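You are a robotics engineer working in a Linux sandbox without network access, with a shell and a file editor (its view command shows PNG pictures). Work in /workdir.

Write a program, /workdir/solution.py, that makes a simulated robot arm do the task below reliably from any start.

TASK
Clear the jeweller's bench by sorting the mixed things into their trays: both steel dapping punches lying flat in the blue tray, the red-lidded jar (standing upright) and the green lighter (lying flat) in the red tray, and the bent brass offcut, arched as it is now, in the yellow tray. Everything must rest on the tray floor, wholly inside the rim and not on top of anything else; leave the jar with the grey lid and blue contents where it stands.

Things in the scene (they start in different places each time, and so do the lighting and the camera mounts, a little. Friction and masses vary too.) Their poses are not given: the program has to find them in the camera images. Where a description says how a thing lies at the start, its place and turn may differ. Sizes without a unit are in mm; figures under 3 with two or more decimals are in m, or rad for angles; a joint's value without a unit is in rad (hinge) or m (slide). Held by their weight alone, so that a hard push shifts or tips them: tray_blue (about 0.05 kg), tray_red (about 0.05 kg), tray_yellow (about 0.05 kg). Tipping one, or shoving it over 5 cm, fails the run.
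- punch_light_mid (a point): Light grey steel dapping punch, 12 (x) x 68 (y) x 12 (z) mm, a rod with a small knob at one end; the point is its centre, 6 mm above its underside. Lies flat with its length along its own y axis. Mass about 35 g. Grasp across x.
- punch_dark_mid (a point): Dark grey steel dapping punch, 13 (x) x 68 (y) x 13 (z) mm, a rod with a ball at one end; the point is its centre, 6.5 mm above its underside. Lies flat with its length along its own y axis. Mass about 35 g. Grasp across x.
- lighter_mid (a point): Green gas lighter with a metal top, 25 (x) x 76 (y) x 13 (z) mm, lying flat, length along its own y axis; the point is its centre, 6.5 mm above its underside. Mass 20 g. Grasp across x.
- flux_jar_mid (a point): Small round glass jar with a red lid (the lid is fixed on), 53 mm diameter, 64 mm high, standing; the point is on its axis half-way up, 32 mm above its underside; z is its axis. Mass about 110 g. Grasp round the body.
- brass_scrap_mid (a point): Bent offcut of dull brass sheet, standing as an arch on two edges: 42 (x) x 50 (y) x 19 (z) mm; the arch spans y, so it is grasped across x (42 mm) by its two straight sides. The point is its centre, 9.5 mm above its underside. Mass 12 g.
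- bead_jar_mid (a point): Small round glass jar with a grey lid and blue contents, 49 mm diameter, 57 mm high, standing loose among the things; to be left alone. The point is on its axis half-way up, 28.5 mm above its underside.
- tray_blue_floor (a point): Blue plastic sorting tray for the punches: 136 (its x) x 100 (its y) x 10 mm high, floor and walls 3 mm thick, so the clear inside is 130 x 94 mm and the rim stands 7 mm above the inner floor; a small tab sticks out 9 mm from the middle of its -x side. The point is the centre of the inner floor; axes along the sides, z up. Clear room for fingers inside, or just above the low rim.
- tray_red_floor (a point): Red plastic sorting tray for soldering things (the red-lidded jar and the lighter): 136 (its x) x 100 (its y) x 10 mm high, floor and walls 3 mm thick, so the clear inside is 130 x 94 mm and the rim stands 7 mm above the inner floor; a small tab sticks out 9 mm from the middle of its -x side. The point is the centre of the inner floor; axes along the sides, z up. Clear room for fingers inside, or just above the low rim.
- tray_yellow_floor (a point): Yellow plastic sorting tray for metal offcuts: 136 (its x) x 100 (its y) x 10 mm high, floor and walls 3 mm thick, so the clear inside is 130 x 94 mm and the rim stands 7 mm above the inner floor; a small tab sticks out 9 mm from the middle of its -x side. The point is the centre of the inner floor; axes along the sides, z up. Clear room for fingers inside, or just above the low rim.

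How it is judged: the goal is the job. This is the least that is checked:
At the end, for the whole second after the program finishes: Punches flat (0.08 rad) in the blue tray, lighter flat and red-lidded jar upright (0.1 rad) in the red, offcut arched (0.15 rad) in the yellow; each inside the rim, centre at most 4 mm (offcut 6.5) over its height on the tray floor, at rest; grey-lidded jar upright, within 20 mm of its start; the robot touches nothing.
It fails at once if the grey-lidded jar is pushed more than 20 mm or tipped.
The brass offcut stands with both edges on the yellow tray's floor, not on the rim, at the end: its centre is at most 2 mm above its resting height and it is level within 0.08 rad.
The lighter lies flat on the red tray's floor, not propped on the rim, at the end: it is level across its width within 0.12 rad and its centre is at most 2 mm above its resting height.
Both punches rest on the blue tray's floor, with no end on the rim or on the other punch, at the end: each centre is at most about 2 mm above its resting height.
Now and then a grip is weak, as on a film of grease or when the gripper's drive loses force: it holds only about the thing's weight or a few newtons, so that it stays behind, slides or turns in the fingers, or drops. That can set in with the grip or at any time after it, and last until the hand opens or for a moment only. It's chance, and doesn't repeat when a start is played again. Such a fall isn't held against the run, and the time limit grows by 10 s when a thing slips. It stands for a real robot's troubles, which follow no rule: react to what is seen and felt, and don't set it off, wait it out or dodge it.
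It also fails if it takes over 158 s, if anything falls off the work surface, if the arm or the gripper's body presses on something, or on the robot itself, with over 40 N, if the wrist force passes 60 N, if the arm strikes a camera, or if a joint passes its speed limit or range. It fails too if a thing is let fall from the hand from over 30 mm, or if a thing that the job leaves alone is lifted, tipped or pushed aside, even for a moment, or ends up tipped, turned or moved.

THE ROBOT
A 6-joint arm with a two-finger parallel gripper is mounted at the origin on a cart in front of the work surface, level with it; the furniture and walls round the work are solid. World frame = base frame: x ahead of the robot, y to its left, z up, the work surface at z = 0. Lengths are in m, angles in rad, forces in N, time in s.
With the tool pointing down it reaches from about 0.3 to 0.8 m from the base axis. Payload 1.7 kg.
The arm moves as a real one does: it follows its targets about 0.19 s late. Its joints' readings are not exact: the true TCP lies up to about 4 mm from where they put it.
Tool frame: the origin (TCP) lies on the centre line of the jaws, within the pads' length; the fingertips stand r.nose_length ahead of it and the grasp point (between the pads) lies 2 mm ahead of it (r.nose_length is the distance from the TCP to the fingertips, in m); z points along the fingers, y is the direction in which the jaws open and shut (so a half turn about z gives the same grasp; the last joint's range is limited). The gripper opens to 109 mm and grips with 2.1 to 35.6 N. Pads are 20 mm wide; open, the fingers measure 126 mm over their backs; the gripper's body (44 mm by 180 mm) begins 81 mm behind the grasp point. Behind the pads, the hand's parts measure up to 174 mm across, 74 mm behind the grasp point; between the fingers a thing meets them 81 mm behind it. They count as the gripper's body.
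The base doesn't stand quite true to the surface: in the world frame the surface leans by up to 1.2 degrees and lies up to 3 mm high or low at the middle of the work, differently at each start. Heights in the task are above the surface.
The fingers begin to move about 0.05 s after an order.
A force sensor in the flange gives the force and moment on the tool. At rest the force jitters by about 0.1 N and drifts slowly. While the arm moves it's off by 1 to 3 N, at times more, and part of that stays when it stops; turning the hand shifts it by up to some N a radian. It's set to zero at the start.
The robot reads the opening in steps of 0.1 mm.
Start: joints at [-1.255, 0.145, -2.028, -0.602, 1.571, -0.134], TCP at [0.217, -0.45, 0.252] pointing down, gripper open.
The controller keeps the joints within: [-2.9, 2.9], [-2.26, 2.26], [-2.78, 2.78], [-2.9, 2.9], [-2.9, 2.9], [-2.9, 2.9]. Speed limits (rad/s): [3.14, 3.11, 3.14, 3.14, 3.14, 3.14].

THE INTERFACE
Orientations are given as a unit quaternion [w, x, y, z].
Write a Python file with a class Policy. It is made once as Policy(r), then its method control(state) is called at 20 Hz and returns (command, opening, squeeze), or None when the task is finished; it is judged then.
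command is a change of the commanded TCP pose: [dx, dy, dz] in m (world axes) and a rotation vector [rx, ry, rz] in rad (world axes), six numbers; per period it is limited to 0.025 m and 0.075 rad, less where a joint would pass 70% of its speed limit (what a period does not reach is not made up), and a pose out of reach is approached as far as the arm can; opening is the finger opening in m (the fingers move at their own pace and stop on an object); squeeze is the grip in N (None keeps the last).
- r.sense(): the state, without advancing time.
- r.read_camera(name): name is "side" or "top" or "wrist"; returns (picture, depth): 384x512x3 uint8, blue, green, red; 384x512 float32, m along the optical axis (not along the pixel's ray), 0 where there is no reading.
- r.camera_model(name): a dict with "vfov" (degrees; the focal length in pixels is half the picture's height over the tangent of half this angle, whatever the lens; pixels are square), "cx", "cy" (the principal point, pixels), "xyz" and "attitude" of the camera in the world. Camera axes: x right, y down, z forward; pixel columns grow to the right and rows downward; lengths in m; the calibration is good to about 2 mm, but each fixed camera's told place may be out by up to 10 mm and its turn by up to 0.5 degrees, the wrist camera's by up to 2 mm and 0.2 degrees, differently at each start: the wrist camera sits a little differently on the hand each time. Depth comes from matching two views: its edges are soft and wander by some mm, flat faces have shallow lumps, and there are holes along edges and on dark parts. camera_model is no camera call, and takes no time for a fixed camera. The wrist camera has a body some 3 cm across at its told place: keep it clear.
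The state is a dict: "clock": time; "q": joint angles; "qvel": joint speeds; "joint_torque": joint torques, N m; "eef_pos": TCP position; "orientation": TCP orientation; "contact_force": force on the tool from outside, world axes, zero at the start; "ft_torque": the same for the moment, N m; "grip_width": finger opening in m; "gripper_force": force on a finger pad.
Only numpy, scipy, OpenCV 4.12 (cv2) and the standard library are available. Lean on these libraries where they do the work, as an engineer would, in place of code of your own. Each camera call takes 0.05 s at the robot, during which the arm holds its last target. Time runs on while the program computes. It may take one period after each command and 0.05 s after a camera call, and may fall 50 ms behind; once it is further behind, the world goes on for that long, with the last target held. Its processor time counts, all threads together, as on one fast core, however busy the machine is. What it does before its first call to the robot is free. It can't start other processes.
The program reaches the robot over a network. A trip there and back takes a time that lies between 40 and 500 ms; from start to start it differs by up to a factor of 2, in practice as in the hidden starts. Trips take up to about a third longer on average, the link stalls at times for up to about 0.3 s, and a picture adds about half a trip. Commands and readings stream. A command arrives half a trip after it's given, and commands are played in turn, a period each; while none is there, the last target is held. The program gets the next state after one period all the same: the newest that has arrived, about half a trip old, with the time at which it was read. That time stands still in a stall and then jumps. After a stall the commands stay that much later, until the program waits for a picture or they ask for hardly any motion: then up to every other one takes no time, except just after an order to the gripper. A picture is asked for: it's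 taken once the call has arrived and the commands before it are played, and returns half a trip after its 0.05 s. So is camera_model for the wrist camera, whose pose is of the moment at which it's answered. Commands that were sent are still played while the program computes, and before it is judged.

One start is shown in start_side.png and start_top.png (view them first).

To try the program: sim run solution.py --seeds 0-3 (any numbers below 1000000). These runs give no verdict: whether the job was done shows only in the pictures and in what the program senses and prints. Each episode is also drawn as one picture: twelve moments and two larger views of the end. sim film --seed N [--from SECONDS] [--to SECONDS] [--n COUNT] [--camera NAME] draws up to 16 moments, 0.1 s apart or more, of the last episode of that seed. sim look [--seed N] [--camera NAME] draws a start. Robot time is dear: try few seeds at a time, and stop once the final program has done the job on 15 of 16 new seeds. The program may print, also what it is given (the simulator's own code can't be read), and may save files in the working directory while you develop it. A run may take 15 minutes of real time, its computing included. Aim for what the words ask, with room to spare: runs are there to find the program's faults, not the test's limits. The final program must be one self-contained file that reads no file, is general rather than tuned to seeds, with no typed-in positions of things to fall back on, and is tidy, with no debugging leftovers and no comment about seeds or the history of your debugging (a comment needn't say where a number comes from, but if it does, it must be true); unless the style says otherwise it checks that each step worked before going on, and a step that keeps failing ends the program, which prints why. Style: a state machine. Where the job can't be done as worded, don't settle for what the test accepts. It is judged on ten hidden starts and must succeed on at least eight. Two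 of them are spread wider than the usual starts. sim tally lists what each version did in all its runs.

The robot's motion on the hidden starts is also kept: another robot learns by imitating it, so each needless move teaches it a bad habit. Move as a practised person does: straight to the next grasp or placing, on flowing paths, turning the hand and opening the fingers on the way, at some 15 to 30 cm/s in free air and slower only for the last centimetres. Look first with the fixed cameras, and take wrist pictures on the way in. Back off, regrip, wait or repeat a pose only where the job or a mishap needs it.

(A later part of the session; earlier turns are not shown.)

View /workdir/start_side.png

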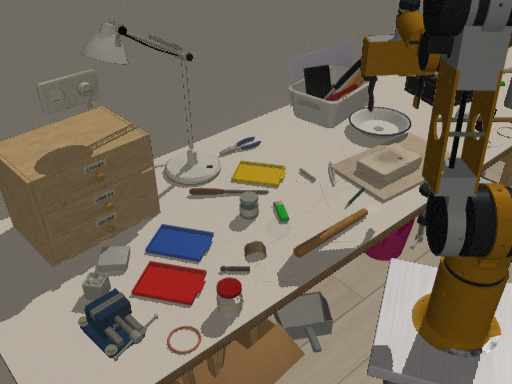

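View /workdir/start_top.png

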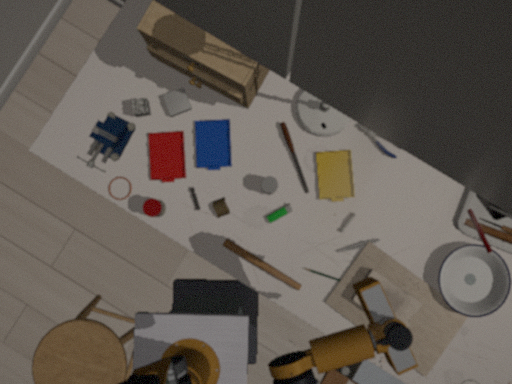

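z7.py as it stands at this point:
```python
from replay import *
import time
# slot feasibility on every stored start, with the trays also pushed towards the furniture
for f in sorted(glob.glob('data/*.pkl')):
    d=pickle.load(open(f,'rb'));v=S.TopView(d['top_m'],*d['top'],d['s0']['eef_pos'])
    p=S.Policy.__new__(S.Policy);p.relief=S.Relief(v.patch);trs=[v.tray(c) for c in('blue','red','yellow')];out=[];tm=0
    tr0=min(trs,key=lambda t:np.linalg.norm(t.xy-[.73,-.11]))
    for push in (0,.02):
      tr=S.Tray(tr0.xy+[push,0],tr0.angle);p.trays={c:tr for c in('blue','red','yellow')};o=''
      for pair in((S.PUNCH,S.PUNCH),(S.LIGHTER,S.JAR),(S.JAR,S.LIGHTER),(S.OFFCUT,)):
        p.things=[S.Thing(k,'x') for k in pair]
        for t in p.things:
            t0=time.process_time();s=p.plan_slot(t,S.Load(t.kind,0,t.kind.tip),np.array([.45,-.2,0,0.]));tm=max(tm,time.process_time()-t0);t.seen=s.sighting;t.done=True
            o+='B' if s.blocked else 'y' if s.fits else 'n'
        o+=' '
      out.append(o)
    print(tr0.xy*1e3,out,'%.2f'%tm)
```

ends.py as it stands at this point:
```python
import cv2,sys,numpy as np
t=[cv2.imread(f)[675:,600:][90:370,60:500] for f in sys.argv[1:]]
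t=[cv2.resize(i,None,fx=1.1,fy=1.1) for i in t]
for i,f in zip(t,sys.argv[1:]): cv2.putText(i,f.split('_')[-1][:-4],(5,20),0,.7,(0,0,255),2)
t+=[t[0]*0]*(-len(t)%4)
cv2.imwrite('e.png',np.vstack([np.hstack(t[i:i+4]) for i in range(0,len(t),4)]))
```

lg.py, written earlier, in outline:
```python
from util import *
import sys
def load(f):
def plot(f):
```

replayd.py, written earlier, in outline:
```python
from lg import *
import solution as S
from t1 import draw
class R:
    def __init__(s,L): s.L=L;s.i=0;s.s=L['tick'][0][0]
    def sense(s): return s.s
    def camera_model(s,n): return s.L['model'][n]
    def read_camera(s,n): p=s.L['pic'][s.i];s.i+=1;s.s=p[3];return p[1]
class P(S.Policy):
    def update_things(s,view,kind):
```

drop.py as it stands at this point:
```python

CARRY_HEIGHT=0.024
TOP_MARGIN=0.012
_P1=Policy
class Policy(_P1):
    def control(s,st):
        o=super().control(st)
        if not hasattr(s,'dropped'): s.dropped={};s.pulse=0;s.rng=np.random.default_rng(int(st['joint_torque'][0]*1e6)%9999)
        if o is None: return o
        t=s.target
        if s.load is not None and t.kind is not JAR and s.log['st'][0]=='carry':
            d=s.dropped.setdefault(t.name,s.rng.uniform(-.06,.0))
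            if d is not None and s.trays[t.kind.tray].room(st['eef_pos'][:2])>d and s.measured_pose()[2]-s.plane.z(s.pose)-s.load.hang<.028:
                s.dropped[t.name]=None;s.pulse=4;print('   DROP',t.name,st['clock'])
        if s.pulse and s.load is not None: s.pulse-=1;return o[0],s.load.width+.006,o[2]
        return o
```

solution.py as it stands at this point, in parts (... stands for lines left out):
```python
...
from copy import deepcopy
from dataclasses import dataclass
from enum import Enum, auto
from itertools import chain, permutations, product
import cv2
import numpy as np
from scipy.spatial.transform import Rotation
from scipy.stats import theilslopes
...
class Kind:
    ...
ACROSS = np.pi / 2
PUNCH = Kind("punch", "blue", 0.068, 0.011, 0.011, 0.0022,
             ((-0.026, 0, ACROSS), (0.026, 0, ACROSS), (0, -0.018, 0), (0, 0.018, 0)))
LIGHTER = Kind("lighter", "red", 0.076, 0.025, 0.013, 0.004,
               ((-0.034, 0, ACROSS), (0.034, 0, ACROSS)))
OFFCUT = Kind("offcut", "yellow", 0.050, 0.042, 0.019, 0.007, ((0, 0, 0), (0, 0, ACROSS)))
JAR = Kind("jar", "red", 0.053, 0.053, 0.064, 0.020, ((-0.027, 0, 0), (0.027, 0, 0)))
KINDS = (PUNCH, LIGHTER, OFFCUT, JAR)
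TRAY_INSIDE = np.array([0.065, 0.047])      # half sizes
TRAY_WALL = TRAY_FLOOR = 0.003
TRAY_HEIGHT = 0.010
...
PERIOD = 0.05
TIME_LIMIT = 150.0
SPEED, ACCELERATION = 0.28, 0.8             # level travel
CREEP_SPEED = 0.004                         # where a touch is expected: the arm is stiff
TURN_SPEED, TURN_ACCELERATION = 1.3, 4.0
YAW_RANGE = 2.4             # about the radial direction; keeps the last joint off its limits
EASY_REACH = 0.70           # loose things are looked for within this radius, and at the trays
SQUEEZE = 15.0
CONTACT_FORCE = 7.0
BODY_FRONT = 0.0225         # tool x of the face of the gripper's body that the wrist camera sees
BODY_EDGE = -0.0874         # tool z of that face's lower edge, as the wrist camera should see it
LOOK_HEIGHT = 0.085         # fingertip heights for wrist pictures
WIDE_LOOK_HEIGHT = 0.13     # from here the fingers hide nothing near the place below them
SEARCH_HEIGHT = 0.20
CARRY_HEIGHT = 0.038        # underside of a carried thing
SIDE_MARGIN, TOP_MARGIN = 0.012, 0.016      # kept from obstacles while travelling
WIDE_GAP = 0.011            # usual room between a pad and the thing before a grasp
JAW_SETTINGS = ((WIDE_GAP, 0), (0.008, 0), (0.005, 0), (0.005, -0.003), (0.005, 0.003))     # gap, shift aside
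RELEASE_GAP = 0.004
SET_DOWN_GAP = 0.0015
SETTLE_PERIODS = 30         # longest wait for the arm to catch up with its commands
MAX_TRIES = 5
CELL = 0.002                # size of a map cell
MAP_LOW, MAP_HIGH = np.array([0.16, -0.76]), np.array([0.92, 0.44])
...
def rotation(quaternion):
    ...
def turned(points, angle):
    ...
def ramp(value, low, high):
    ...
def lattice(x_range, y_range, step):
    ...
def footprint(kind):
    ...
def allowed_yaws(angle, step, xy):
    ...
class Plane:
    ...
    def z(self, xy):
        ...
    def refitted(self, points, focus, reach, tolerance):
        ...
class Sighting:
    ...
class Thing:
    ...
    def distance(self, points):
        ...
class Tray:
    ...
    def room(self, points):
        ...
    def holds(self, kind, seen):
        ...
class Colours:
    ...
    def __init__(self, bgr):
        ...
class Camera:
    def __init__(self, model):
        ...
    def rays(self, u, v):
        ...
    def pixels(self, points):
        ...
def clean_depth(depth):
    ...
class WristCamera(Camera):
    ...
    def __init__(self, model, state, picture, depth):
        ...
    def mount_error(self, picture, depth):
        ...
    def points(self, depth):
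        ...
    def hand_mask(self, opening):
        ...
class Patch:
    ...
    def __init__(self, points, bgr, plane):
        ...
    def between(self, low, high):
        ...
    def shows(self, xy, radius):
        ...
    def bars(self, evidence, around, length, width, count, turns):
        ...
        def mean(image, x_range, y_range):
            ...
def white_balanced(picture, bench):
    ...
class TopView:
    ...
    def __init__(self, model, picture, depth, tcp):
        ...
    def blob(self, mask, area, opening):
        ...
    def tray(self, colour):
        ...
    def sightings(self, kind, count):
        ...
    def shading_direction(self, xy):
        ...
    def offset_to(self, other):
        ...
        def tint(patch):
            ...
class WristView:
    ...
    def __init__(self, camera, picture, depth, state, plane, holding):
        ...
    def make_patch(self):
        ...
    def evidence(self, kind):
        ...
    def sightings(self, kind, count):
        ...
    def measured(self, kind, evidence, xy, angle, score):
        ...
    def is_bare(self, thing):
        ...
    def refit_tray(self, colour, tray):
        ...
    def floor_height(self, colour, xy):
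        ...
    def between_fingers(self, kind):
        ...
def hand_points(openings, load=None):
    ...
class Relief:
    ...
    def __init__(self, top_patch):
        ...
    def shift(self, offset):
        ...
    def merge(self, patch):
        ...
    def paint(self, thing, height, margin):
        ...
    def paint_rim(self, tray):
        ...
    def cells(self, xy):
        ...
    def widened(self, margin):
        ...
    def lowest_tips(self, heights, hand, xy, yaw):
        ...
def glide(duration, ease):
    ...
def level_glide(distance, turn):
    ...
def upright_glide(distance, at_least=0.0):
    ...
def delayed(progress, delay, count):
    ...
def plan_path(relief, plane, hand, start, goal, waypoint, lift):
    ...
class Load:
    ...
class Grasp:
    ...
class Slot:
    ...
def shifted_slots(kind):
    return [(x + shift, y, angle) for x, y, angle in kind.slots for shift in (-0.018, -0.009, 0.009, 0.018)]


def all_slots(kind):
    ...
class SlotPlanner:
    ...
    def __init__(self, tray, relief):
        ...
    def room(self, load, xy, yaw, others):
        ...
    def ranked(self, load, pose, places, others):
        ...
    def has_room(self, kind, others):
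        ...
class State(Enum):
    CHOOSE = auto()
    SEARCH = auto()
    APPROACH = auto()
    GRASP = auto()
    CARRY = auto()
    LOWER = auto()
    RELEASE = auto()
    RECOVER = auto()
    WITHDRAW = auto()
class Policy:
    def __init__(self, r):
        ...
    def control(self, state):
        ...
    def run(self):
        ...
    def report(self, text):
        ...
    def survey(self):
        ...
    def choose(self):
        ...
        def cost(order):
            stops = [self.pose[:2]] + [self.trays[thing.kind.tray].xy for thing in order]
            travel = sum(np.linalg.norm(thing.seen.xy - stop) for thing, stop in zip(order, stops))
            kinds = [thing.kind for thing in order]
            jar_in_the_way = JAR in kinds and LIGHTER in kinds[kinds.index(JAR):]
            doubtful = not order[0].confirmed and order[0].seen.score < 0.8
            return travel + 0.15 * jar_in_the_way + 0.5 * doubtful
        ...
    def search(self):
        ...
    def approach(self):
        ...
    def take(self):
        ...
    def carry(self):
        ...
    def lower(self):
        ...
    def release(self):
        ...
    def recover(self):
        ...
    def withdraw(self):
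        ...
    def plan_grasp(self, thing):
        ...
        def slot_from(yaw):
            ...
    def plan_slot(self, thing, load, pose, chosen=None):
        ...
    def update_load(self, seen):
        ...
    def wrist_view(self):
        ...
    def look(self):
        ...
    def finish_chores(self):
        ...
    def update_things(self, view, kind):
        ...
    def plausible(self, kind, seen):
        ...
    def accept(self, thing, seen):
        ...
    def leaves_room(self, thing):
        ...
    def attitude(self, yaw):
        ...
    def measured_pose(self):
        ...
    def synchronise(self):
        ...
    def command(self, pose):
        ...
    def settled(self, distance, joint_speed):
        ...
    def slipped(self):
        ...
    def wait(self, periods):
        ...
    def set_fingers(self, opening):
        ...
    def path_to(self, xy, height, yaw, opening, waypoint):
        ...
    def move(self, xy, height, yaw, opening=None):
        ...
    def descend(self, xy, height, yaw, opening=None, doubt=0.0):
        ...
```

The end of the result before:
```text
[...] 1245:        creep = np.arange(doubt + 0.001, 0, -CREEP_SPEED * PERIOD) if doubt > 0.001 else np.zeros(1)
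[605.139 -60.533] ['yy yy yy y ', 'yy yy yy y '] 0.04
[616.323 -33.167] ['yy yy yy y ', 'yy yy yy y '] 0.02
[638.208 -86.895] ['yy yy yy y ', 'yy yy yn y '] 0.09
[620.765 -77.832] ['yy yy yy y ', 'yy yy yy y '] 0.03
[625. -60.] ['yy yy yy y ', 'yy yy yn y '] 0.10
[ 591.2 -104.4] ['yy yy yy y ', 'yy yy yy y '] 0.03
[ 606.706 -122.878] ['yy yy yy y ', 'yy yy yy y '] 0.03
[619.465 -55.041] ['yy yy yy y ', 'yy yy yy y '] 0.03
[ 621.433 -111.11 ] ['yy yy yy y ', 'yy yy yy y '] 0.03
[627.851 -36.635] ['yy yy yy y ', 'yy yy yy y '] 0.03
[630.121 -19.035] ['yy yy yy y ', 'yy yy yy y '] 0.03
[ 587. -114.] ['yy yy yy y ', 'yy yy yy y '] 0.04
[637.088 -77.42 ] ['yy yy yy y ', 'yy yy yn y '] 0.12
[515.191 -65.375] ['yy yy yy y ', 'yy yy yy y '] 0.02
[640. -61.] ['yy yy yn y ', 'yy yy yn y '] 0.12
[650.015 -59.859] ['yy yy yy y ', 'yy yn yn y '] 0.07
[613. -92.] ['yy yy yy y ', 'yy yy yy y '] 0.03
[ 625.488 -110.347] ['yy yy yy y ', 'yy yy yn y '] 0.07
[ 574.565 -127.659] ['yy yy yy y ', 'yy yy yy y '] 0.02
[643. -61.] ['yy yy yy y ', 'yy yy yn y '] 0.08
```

```bash
cd /workdir; python3 - <<'E'
s=open('solution.py').read()
a='''    return [(x + shift, y, angle) for x, y, angle in kind.slots for shift in (-0.018, -0.009, 0.009, 0.018)]'''
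assert a in s
s=s.replace(a,'''    shifts = product((-0.018, -0.009, 0, 0.009, 0.018), (-0.013, 0, 0.013))
    return [(x + dx, y + dy, angle) for (dx, dy), (x, y, angle) in product(shifts, kind.slots)]''')
open('solution.py','w').write(s)
E
OMP_NUM_THREADS=1 OPENBLAS_NUM_THREADS=1 python3 z7.py; wc -l solution.py; grep -n "^class \|^def " solution.py | wc -l
```

```text
[605.139 -60.533] ['yy yy yy y ', 'yy yy yy y '] 0.05
[616.323 -33.167] ['yy yy yy y ', 'yy yy yy y '] 0.03
[638.208 -86.895] ['yy yy yy y ', 'yy yy yy y '] 0.24
[620.765 -77.832] ['yy yy yy y ', 'yy yy yy y '] 0.04
[625. -60.] ['yy yy yy y ', 'yy yy yn y '] 0.26
[ 591.2 -104.4] ['yy yy yy y ', 'yy yy yy y '] 0.04
[ 606.706 -122.878] ['yy yy yy y ', 'yy yy yy y '] 0.04
[619.465 -55.041] ['yy yy yy y ', 'yy yy yy y '] 0.04
[ 621.433 -111.11 ] ['yy yy yy y ', 'yy yy yy y '] 0.04
[627.851 -36.635] ['yy yy yy y ', 'yy yy yy y '] 0.04
[630.121 -19.035] ['yy yy yy y ', 'yy yy yy y '] 0.04
[ 587. -114.] ['yy yy yy y ', 'yy yy yy y '] 0.05
[637.088 -77.42 ] ['yy yy yy y ', 'yy yy yn y '] 0.21
[515.191 -65.375] ['yy yy yy y ', 'yy yy yy y '] 0.03
[640. -61.] ['yy yy yy y ', 'yy yy yn y '] 0.28
[650.015 -59.859] ['yy yy yy y ', 'yy yn yn y '] 0.21
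[613. -92.] ['yy yy yy y ', 'yy yy yy y '] 0.05
[ 625.488 -110.347] ['yy yy yy y ', 'yy yy yn y '] 0.25
[ 574.565 -127.659] ['yy yy yy y ', 'yy yy yy y '] 0.02
[643. -61.] ['yy yy yy y ', 'yy yy yn y '] 0.23
1263 solution.py
34
```

```bash
cd /workdir; sed -i 's/travel + 0.15 \* jar_in_the_way/travel + 0.3 * jar_in_the_way/' solution.py; python3 - <<'E'
s=open('drop.py').read()
s=s.replace("        if s.pulse and","""        if s.load is not None and t.kind is JAR and s.log['st'][0]=='carry' and 'j' not in s.dropped and s.measured_pose()[2]-s.plane.z(s.pose)-s.load.hang>.001:
            s.dropped['j']=1;s.pulse=5;print('   DROP jar',st['clock'])
        if s.pulse and""").replace("uniform(-.06,.0)","uniform(-.09,-.02)")
open('drop.py','w').write(s)
E
cat solution.py tail.py drop.py > devdrop.py; rm runs/*; sim run devdrop.py --seeds 13-16 | grep -v '  \. w'
```

```text
seed 13: ran (56.34 s, 0.33 s of it while the program computed)
  peaks (forces smoothed over 0.04 s; joint_speed as a share of its limit): {'wrist_N': 7.39, 'joint_speed': 0.43}
  printed:
    runs/r18965080.pkl
       DROP first punch 4.8583
      5.6 s  first punch: slipped out of the fingers
      7.0 s  first punch: not where it was expected
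      7.0 s  first punch: searching
       DROP second punch 11.3667
     12.5 s  second punch: hangs 10 mm lower than it was gripped
     13.4 s  second punch: placed top 0.6 pitch 0.008 room 12.5
       DROP offcut 17.85
     19.0 s  offcut: slipped out of the fingers
     25.8 s  offcut: placed top 0.3 pitch 0.000 room 20.2
       DROP lighter 31.2083
     31.8 s  lighter: slipped out of the fingers
     36.1 s  lighter: hangs 6 mm lower than it was gripped
     37.0 s  lighter: placed top 0.1 pitch 0.005 room 8.9
     43.9 s  first punch: placed top -0.5 pitch -0.006 room 10.3
       DROP jar 47.2083
     47.9 s  jar: slipped out of the fingers
     54.0 s  jar: placed top 0.0 pitch -0.003 room 12.5
    Done: all five things are in their trays.
seed 14: ran (52.57 s, 0.28 s of it while the program computed)
  peaks (forces smoothed over 0.04 s; joint_speed as a share of its limit): {'wrist_N': 36.21, 'joint_speed': 0.45}
  printed:
    runs/r18965195.pkl
       DROP first punch 5.1417
      6.1 s  first punch: slipped out of the fingers
     11.5 s  first punch: placed top 0.6 pitch 0.015 room 24.1
       DROP lighter 16.5083
     17.4 s  lighter: slipped out of the fingers
     18.6 s  lighter: already rests in its tray
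       DROP offcut 23.8167
     24.5 s  offcut: slipped out of the fingers
     25.8 s  offcut: already rests in its tray
       DROP second punch 30.4
     31.3 s  second punch: slipped out of the fingers
     38.6 s  second punch: placed top -0.5 pitch 0.010 room 23.9
       DROP jar 42.1417
     42.9 s  jar: slipped out of the fingers
     50.1 s  jar: placed top 0.4 pitch -0.003 room 14.1
    Done: all five things are in their trays.
seed 15: ran (46.38 s, 0.35 s of it while the program computed)
  peaks (forces smoothed over 0.04 s; joint_speed as a share of its limit): {'wrist_N': 7.45, 'joint_speed': 0.47}
  printed:
    runs/r18966064.pkl
       DROP first punch 5.8917
      6.4 s  first punch: slipped out of the fingers
      7.9 s  first punch: not where it was expected
      7.9 s  first punch: searching
     13.5 s  lighter: slipped out of the fingers
       DROP lighter 17.9917
     18.3 s  lighter: hangs 8 mm lower than it was gripped
     18.6 s  lighter: slipped out of the fingers
     19.9 s  lighter: already rests in its tray
       DROP offcut 24.7917
     25.5 s  offcut: slipped out of the fingers
     26.8 s  offcut: already rests in its tray
       DROP jar 30.0833
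     30.8 s  jar: slipped out of the fingers
     37.9 s  jar: placed top -0.2 pitch -0.002 room 11.7
     43.9 s  first punch: placed top -0.6 pitch 0.007 room 23.3
    Done: all five things are in their trays.
seed 16: ran (52.15 s, 0.27 s of it while the program computed)
  peaks (forces smoothed over 0.04 s; joint_speed as a share of its limit): {'wrist_N': 7.73, 'joint_speed': 0.47}
  printed:
    runs/r18965494.pkl
       DROP offcut 5.45
      6.1 s  offcut: slipped out of the fingers
      9.4 s  offcut: the fingers closed to 3 mm
     15.6 s  offcut: placed top 0.1 pitch 0.000 room 15.3
       DROP lighter 19.9
     20.6 s  lighter: slipped out of the fingers
     21.8 s  lighter: already rests in its tray
       DROP second punch 27.85
     28.3 s  second punch: slipped out of the fingers
     29.5 s  second punch: already rests in its tray
       DROP jar 32.8667
     33.6 s  jar: slipped out of the fingers
     37.3 s  jar: slipped out of the fingers
     43.1 s  jar: placed top -0.1 pitch 0.001 room 13.2
       DROP first punch 48.45
     49.1 s  first punch: slipped out of the fingers
     50.4 s  first punch: already rests in its tray
    Done: all five things are in their trays.
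seed 13 drawn, picture: /workdir/pics/film_45_13.png
seed 14 drawn, picture: /workdir/pics/film_45_14.png
seed 15 drawn, picture: /workdir/pics/film_45_15.png
seed 16 drawn, picture: /workdir/pics/film_45_16.png
4 run
```

```bash
cd /workdir; python3 ends.py pics/film_45_*.png;  python3 - <<'E'
from lg import *
t=[]
for f,w in(('r18965080',[(6,9)]),('r18966064',[(7,10)]),('r18965494',[(6,12)]),('r18965195',[(31,34)])):
    L=load('runs/%s.pkl'%f)
    t+=[p[1][0] for p in L['pic'] if p[4] and any(a<p[3]['clock']<b for a,b in w)]
    print(f,[(round(k[0]['clock'],1),round(k[0]['contact_force'][2])) for k in L['tick'] if abs(k[0]['contact_force'][2])>9])
t+=[t[0]*0]*(-len(t)%4)
cv2.imwrite('m.png',np.vstack([np.hstack(t[i:i+4]) for i in range(0,len(t),4)]))
E
export OMP_NUM_THREADS=1 OPENBLAS_NUM_THREADS=1; python3 replayd.py runs/r18965080.pkl 10 m1.png;python3 replayd.py runs/r18966064.pkl 10 m1.png; python3 replayd.py runs/r18965494.pkl 12 m1.png
```

View /workdir/m.png

View /workdir/e.png

```text
r18965080 []
r18966064 []
r18965494 []
r18965195 [(3.6, 23), (28.3, 30), (28.4, 32)]
[('first punch', (array([ 430., -210.]), 0.94)), ('second punch', (array([496., -32.]), 0.86)), ('lighter', (array([468., 104.]), 0.83)), ('offcut', (array([ 432., -112.]), 0.75)), ('jar', (array([ 389., -275.]), 1.0))]
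2.4 punch [([424.0, -212.0], 1.0, np.float64(11.2)), ([611.0, -276.0], 0.54, np.float64(11.1))] -> [('fir', [424.0, -212.0], '10'), ('sec', [488.0, -38.0], '00')]
  5.6 s  first punch: slipped out of the fingers
7.0 punch [([460.0, -333.0], 0.95, np.float64(18.8)), ([618.0, -273.0], 0.51, np.float64(12.1)), ([654.0, -260.0], 0.51, np.float64(17.5))] -> [('fir', None, '00'), ('sec', [460.0, -333.0], '10')]
  7.0 s  first punch: not where it was expected
  7.0 s  first punch: searching
8.5 punch [([460.0, -335.0], 0.99, np.float64(19.2)), ([489.0, -35.0], 0.89, np.float64(9.5)), ([615.0, -275.0], 0.44, np.float64(11.7))] -> [('fir', [489.0, -35.0], '10'), ('sec', [460.0, -335.0], '10')]
8.6 offcut [([427.0, -118.0], 0.92, np.float64(18.5)), ([269.0, -246.0], 0.41, np.float64(22.3)), ([281.0, -227.0], 0.39, np.float64(23.3))] -> [('off', [427.0, -118.0], '10')]
9.9 punch [([460.0, -333.0], 1.0, np.float64(19.1)), ([622.0, -271.0], 0.49, np.float64(12.9))] -> [('fir', [489.0, -35.0], '10'), ('sec', [460.0, -333.0], '10')]
[('first punch', (array([ 464., -236.]), 0.92)), ('second punch', (array([ 278., -338.]), 0.67)), ('lighter', (array([472., 100.]), 0.83)), ('offcut', (array([ 468., -148.]), 0.7)), ('jar', (array([ 360., -323.]), 1.0))]
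2.5 punch [([465.0, -239.0], 0.95, np.float64(11.3)), ([611.0, -274.0], 0.59, np.float64(11.5)), ([473.0, -148.0], 0.39, np.float64(17.2))] -> [('fir', [465.0, -239.0], '10'), ('sec', [280.0, -342.0], '00')]
2.7 jar [([364.0, -326.0], 0.93, np.float64(64.0))] -> [('jar', [364.0, -326.0], '10')]
  6.4 s  first punch: slipped out of the fingers
7.9 punch [([596.0, 149.0], 0.8, np.float64(14.1)), ([734.0, 59.0], 0.5, np.float64(20.6)), ([687.0, 202.0], 0.47, np.float64(14.5))] -> [('fir', None, '00'), ('sec', [596.0, 149.0], '11')]
  7.9 s  first punch: not where it was expected
  7.9 s  first punch: searching
9.1 punch [([595.0, 149.0], 1.0, np.float64(14.0)), ([485.0, -26.0], 0.91, np.float64(9.6)), ([598.0, 220.0], 0.55, np.float64(14.2))] -> [('fir', [485.0, -26.0], '10'), ('sec', [595.0, 149.0], '11')]
9.2 lighter [([473.0, 103.0], 0.92, np.float64(13.0))] -> [('lig', [473.0, 103.0], '10')]
9.2 offcut [([469.0, -151.0], 0.96, np.float64(18.5))] -> [('off', [469.0, -151.0], '10')]
[('first punch', (array([ 510., -130.]), 0.91)), ('second punch', (array([448., -44.]), 0.79)), ('lighter', (array([424.,  84.]), 0.9)), ('offcut', (array([ 396., -392.]), 0.89)), ('jar', (array([ 508.462, -189.692]), 1.0))]
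2.1 offcut [([404.0, -385.0], 0.67, np.float64(19.0)), ([251.0, -279.0], 0.53, np.float64(21.1))] -> [('off', [404.0, -385.0], '10')]
  6.1 s  offcut: slipped out of the fingers
6.2 punch [([525.0, -120.0], 0.58, np.float64(11.8)), ([635.0, -120.0], 0.37, np.float64(17.1))] -> [('fir', [525.0, -120.0], '10'), ('sec', [456.0, -36.0], '00')]
7.4 offcut [([632.0, -106.0], 0.89, np.float64(20.5))] -> [('off', [632.0, -106.0], '10')]
7.5 punch [([518.0, -121.0], 1.0, np.float64(11.2)), ([456.0, -34.0], 0.98, np.float64(9.7)), ([632.0, -115.0], 0.38, np.float64(18.5))] -> [('fir', [518.0, -121.0], '10'), ('sec', [456.0, -34.0], '10')]
7.6 jar [([516.0, -182.0], 0.95, np.float64(64.3))] -> [('jar', [516.0, -182.0], '10')]
  9.4 s  offcut: the fingers closed to 3 mm
11.2 offcut [([594.0, -105.0], 0.92, np.float64(19.9))] -> [('off', [594.0, -105.0], '10')]
11.3 punch [([517.0, -121.0], 1.0, np.float64(11.3)), ([455.0, -34.0], 0.58, np.float64(9.8)), ([666.0, -251.0], 0.38, np.float64(18.7))] -> [('fir', [517.0, -121.0], '10'), ('sec', [455.0, -34.0], '10')]
```

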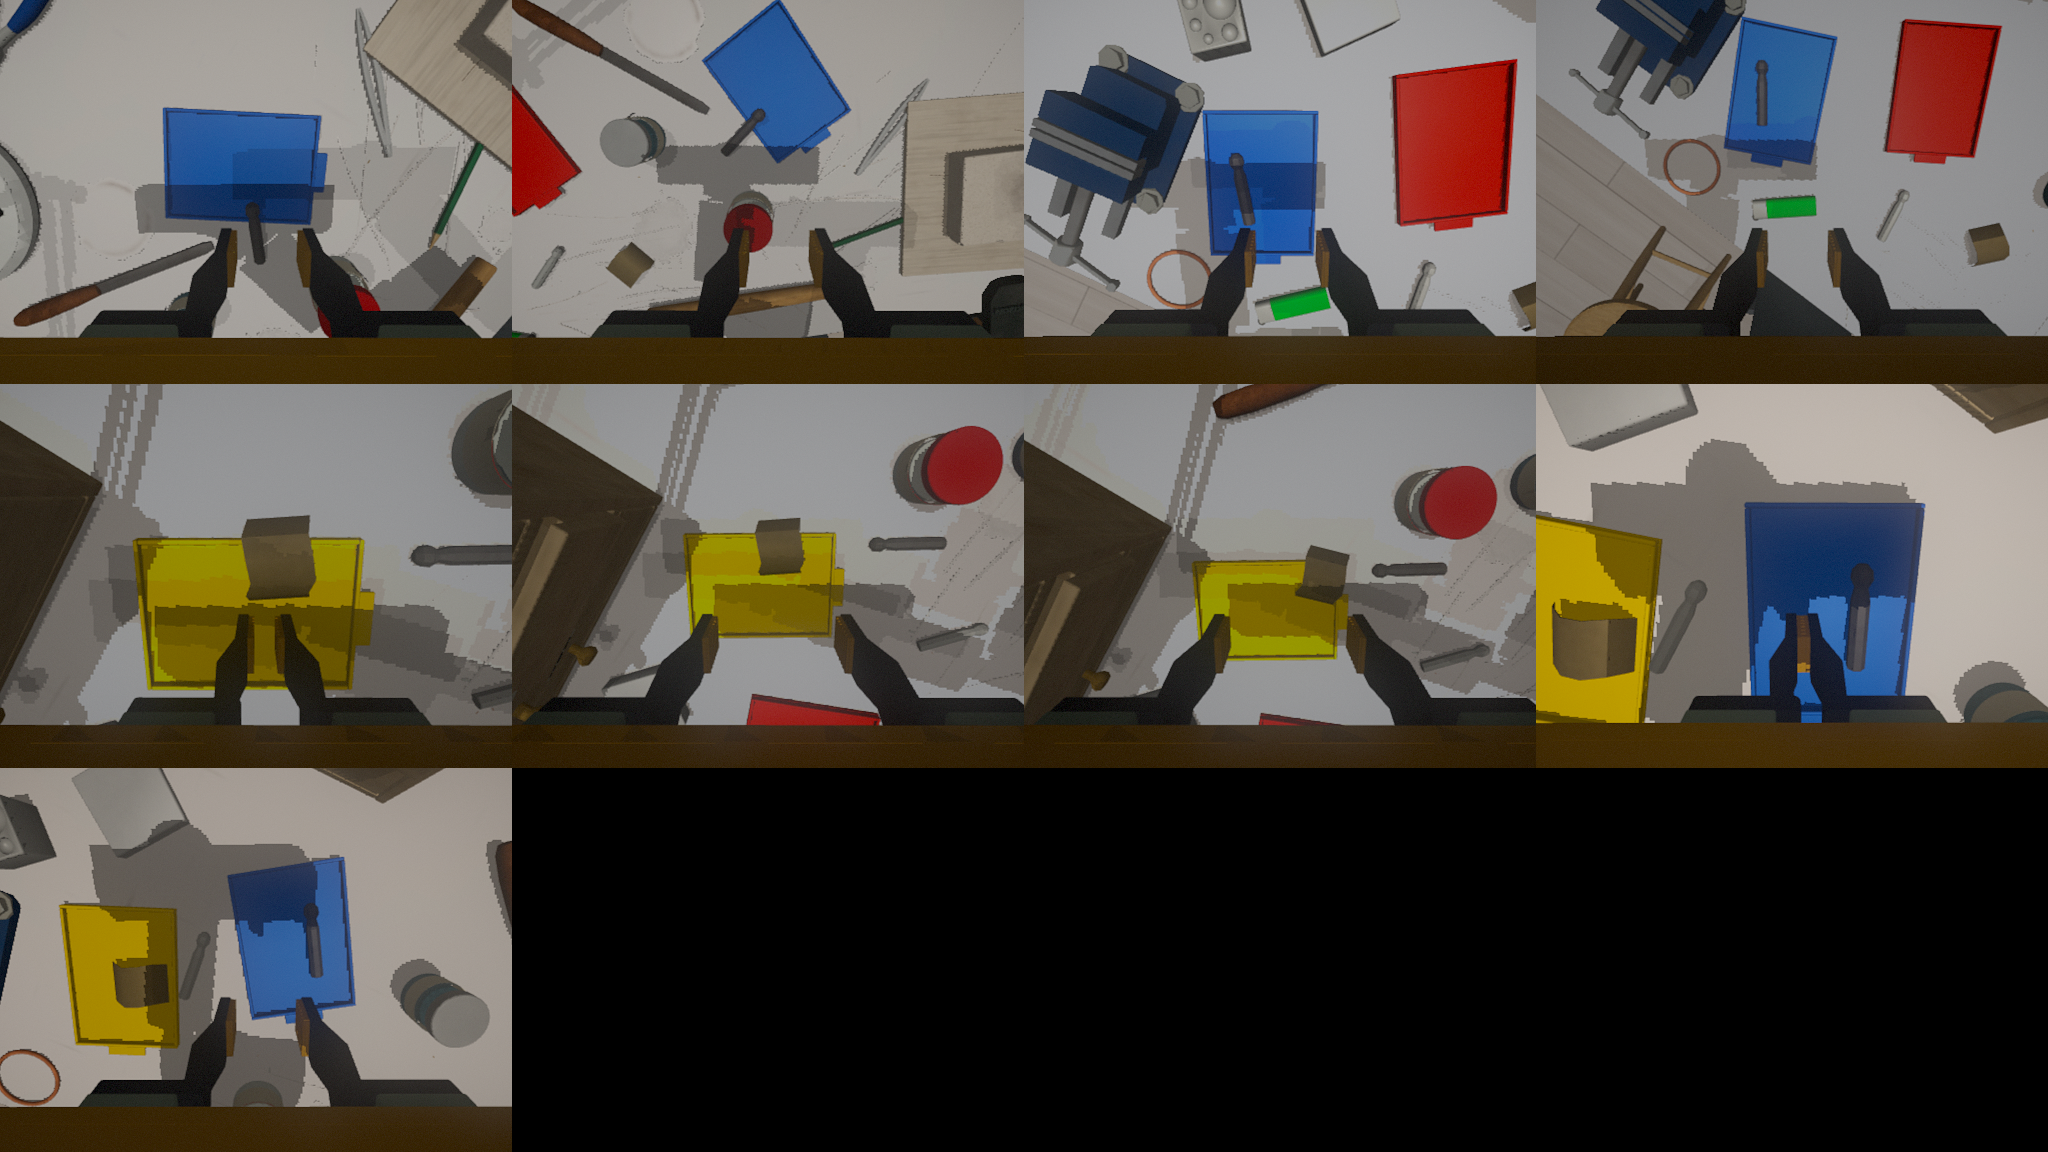

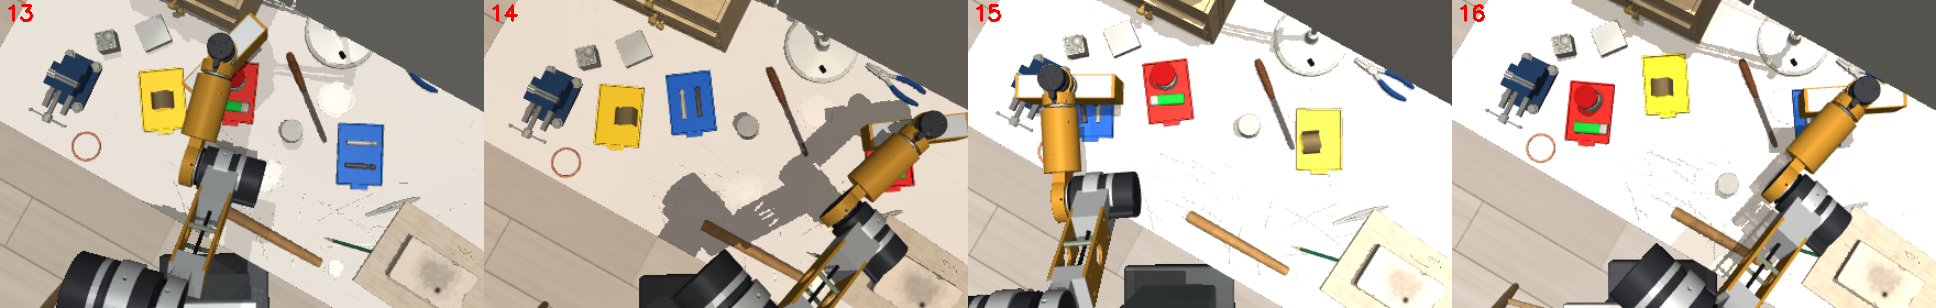

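```bash
cd /workdir; cat > touch.py <<'E'

class Policy(Policy):
    def run(s):
        s.survey();s.target=s.things[2];s.opening=.03
        xy=np.array([.44,-.2]);yield from s.move(xy,.085,-.3);yield from s.look()
        P=s.view.patch;D=cv2.distanceTransform((P.known&(cv2.blur(P.height,(3,3))<.0015)).astype(np.uint8),cv2.DIST_L2,5)*(np.linalg.norm(P.xy-xy,axis=-1)<.11)
        xy=P.xy[np.unravel_index(D.argmax(),D.shape)];yield from s.move(xy,.085,-.3);yield from s.look()
        yield from s.descend(xy,.0035,-.3);yield from s.wait(4);f0=s.state['contact_force'][2]
        for i in range(60):
            if s.state['contact_force'][2]-f0>2.5: break
            yield s.command(s.pose-[0,0,.00015,0])
        print('touch at %.1f mm'%(1e3*(s.measured_pose()[2]-s.plane.z(s.pose))),'free',D.max()*2,s.camera.position*1e3)
        yield s.command(s.pose+[0,0,.004,0])
E
cat solution.py touch.py > devtouch.py; sim run devtouch.py --seeds 8-15 | grep 'touch at'
cat > z8.py <<'E'
from replayd import *
class Q(S.Policy):
    def plan_grasp(s,t):
        g=super().plan_grasp(t);print('%.1f'%s.state['clock'],t.seen,g);return g
L=load('runs/r18965494.pkl');r=R(L);p=Q(r)
for i,k in enumerate(L['tick']):
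    r.s=k[0] if i else r.s
    if k[0]['clock']>11.5: break
    p.control(k[0])
    if 7.6<k[0]['clock']<9.6: print('%.2f'%k[0]['clock'],k[0]['eef_pos']*1e3,k[0]['grip_width']*1e3,k[0]['gripper_force'],k[0]['contact_force'])
E
OMP_NUM_THREADS=1 OPENBLAS_NUM_THREADS=1 python3 z8.py
```

```text
    touch at -0.2 mm free 53.968994 [  73.2204192    -4.15620747 -149.46584464]
    touch at -0.6 mm free 71.968994 [  72.84787431   -5.51420881 -149.1840049 ]
    touch at -1.2 mm free 46.35039 [  73.55244199   -3.62258065 -150.42682672]
    touch at -0.8 mm free 50.0 [  74.12732261   -5.50510746 -150.35442442]
    touch at -0.5 mm free 46.0 [  71.96134401   -4.70744665 -148.44567091]
    touch at -0.8 mm free 53.97519 [  72.85736553   -5.86313333 -148.81455671]
    touch at 0.6 mm free 57.54419 [  73.82844267   -5.49066151 -149.68068976]
    touch at -1.2 mm free 47.16899 [  71.99776247   -3.04566646 -148.37200205]
0.3 Sighting(xy=array([ 0.396, -0.392]), angle=np.float32(1.3394378), top=0.019, score=np.float32(0.8853692), pitch=0.0, roll=0.0) Grasp(xy=array([ 0.396, -0.392]), yaw=np.float64(-1.8021548112207135), tip=0.007, opening=0.064, load=Load(kind=Kind(name='offcut', tray='yellow', length=0.05, width=0.042, height=0.019, tip=0.007, slots=((0, 0, 0), (0, 0, 1.5707963267948966))), ahead=np.float64(-0.0), hang=0.007, width=0.0), doubt=np.float64(0.0))
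2.1 Sighting(xy=array([ 0.404, -0.385]), angle=np.float64(1.3546893960966073), top=np.float64(0.01903874731681712), score=np.float32(0.6737387), pitch=np.float64(-0.06543263816234068), roll=np.float64(0.006482560684566208)) Grasp(xy=array([ 0.404, -0.385]), yaw=np.float64(-1.7869032574931858), tip=np.float64(0.007), opening=0.064, load=Load(kind=Kind(name='offcut', tray='yellow', length=0.05, width=0.042, height=0.019, tip=0.007, slots=((0, 0, 0), (0, 0, 1.5707963267948966))), ahead=np.float64(-0.0), hang=0.007, width=0.0), doubt=np.float64(0.0))
  6.1 s  offcut: slipped out of the fingers
6.1 Sighting(xy=array([ 0.636, -0.079]), angle=np.float64(-1.4809665508423067), top=0.019, score=1.0, pitch=0.0, roll=0.0) Grasp(xy=array([ 0.636, -0.079]), yaw=np.float64(-1.4809665508423067), tip=0.01, opening=0.064, load=Load(kind=Kind(name='offcut', tray='yellow', length=0.05, width=0.042, height=0.019, tip=0.007, slots=((0, 0, 0), (0, 0, 1.5707963267948966))), ahead=np.float64(0.0), hang=0.007, width=0.0), doubt=np.float64(0.0))
7.4 Sighting(xy=array([ 0.632, -0.106]), angle=np.float64(1.650734277112469), top=np.float64(0.02050394573936787), score=np.float32(0.8871214), pitch=np.float64(-0.048928616501633826), roll=np.float64(-0.0002233833177389677)) Grasp(xy=array([ 0.629, -0.101]), yaw=np.float64(-1.4908583764773242), tip=np.float64(0.00975535691749183), opening=0.052000000000000005, load=Load(kind=Kind(name='offcut', tray='yellow', length=0.05, width=0.042, height=0.019, tip=0.007, slots=((0, 0, 0), (0, 0, 1.5707963267948966))), ahead=np.float64(0.005), hang=0.007, width=0.0), doubt=np.float64(0.0))
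7.61 [636.596 -79.214 146.245] 56.800000000000004 0.0 [-0.874 -0.352 -0.125]
7.66 [636.569 -79.762 146.431] 53.676 0.0 [-1.037  0.561 -0.554]
7.71 [636.347 -81.47  146.426] 52.540000000000006 0.0 [-0.154  0.61  -0.324]
7.77 [635.975 -85.448 146.522] 52.114 0.0 [-0.228  0.244 -0.269]
7.81 [635.51  -89.175 146.296] 52.114 0.0 [-0.835  0.213  0.308]
7.86 [634.641 -93.766 144.086] 51.972 0.0 [-0.686 -0.512  1.312]
7.91 [633.578 -97.519 138.964] 51.972 0.0 [-0.352 -0.204  0.551]
7.94 [632.983 -99.33  134.205] 51.972 0.0 [-0.786 -0.256  0.532]
7.94 [632.983 -99.33  134.205] 51.972 0.0 [-0.786 -0.256  0.532]
7.94 [632.983 -99.33  134.205] 51.972 0.0 [-0.786 -0.256  0.532]
8.11 [ 631.818 -102.556  100.349] 51.972 0.0 [-0.338 -0.89  -0.239]
8.17 [ 630.647 -102.463   87.376] 51.972 0.0 [-0.951 -0.417 -0.626]
8.21 [ 629.679 -102.284   80.377] 51.972 0.0 [-0.684 -0.614 -0.524]
8.26 [ 629.765 -102.304   75.073] 51.972 0.0 [-0.82  -0.298 -0.058]
8.31 [ 630.826 -102.59    70.555] 51.972 0.0 [-1.18   0.16   1.222]
8.37 [ 631.454 -102.753   63.289] 51.972 0.0 [-0.771 -0.216  0.932]
8.42 [ 631.208 -102.692   55.672] 51.972 0.0 [-1.354 -0.333  0.487]
8.46 [ 630.683 -102.554   49.331] 51.972 0.0 [-1.564  0.065 -0.493]
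8.52 [ 629.902 -102.338   41.682] 51.972 0.0 [-0.854 -0.169 -0.164]
8.56 [ 629.419 -102.208   37.502] 51.972 0.0 [-0.829  0.513  0.002]
8.61 [ 629.042 -102.106   34.09 ] 51.972 0.0 [-0.855  0.498  0.45 ]
8.66 [ 628.954 -102.083   32.292] 51.972 0.0 [-1.161 -0.094  0.314]
8.71 [ 629.074 -102.117   31.62 ] 51.972 0.0 [-1.388  0.09   0.257]
8.77 [ 629.293 -102.171   31.509] 50.836000000000006 0.0 [-0.858 -0.324  0.671]
8.81 [ 629.436 -102.149   31.548] 46.718 0.0 [-1.099  0.07   0.544]
8.82 [ 629.47  -102.158   31.553] 44.588 0.07420651294978597 [-0.764 -0.28   0.616]
8.82 [ 629.47  -102.158   31.553] 44.588 0.07420651294978597 [-0.764 -0.28   0.616]
8.82 [ 629.47  -102.158   31.553] 44.588 0.07420651294978597 [-0.764 -0.28   0.616]
9.02 [ 629.62  -102.186   31.283] 38.766000000000005 14.75822754573528 [-1.432  0.91   4.025]
9.06 [ 629.61  -102.201   31.212] 38.339999999999996 15.309767559386529 [-0.298 -0.087  0.954]
9.12 [ 629.453 -102.158   30.827] 33.654 0.0 [-0.576  0.06   0.543]
9.16 [ 629.342 -102.127   30.529] 20.59 0.0 [-0.607  0.002  0.868]
9.22 [ 629.231 -102.096   30.233] 6.390000000000001 0.07852365414237283 [-0.83   0.278  0.711]
9.26 [ 629.256 -102.09    30.213] 3.4080000000000004 13.637437459273656 [-0.678  0.312  2.505]
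9.31 [ 629.252 -102.087   30.21 ] 3.2660000000000005 13.576454987593252 [-0.586  0.2    2.686]
9.37 [ 629.256 -102.089   30.214] 3.2660000000000005 13.575078321918568 [-0.618  0.256  2.815]
  9.4 s  offcut: the fingers closed to 3 mm
9.41 [ 629.253 -102.092   30.213] 3.2660000000000005 13.574488843355539 [-0.594  0.476  2.824]
9.46 [ 629.251 -102.086   30.208] 3.2660000000000005 13.574586130636703 [-0.84   0.099  2.906]
9.50 [ 629.258 -102.09    30.214] 3.2660000000000005 13.574584097136722 [-0.718  0.132  2.985]
9.56 [ 629.218 -102.045   30.162] 4.402 0.03243258260008791 [-0.784  0.069  0.847]
9.9 Sighting(xy=array([ 0.632, -0.106]), angle=np.float64(1.650734277112469), top=np.float64(0.02050394573936787), score=np.float32(0.8871214), pitch=np.float64(-0.048928616501633826), roll=np.float64(-0.0002233833177389677)) Grasp(xy=array([ 0.629, -0.101]), yaw=np.float64(-1.4908583764773242), tip=np.float64(0.009055356917491831), opening=0.052000000000000005, load=Load(kind=Kind(name='offcut', tray='yellow', length=0.05, width=0.042, height=0.019, tip=0.007, slots=((0, 0, 0), (0, 0, 1.5707963267948966))), ahead=np.float64(0.005), hang=0.0063, width=0.0), doubt=np.float64(0.0))
11.2 Sighting(xy=array([ 0.594, -0.105]), angle=np.float64(1.3595483043500964), top=np.float64(0.01990011155958311), score=np.float32(0.91767216), pitch=np.float64(-0.135134410066156), roll=np.float64(-0.027783535346288524)) Grasp(xy=array([ 0.593, -0.11 ]), yaw=np.float64(-1.7820443492396967), tip=np.float64(0.00997567205033078), opening=0.064, load=Load(kind=Kind(name='offcut', tray='yellow', length=0.05, width=0.042, height=0.019, tip=0.007, slots=((0, 0, 0), (0, 0, 1.5707963267948966))), ahead=np.float64(-0.005), hang=0.0063, width=0.0), doubt=np.float64(0.0010243277261518038))
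```

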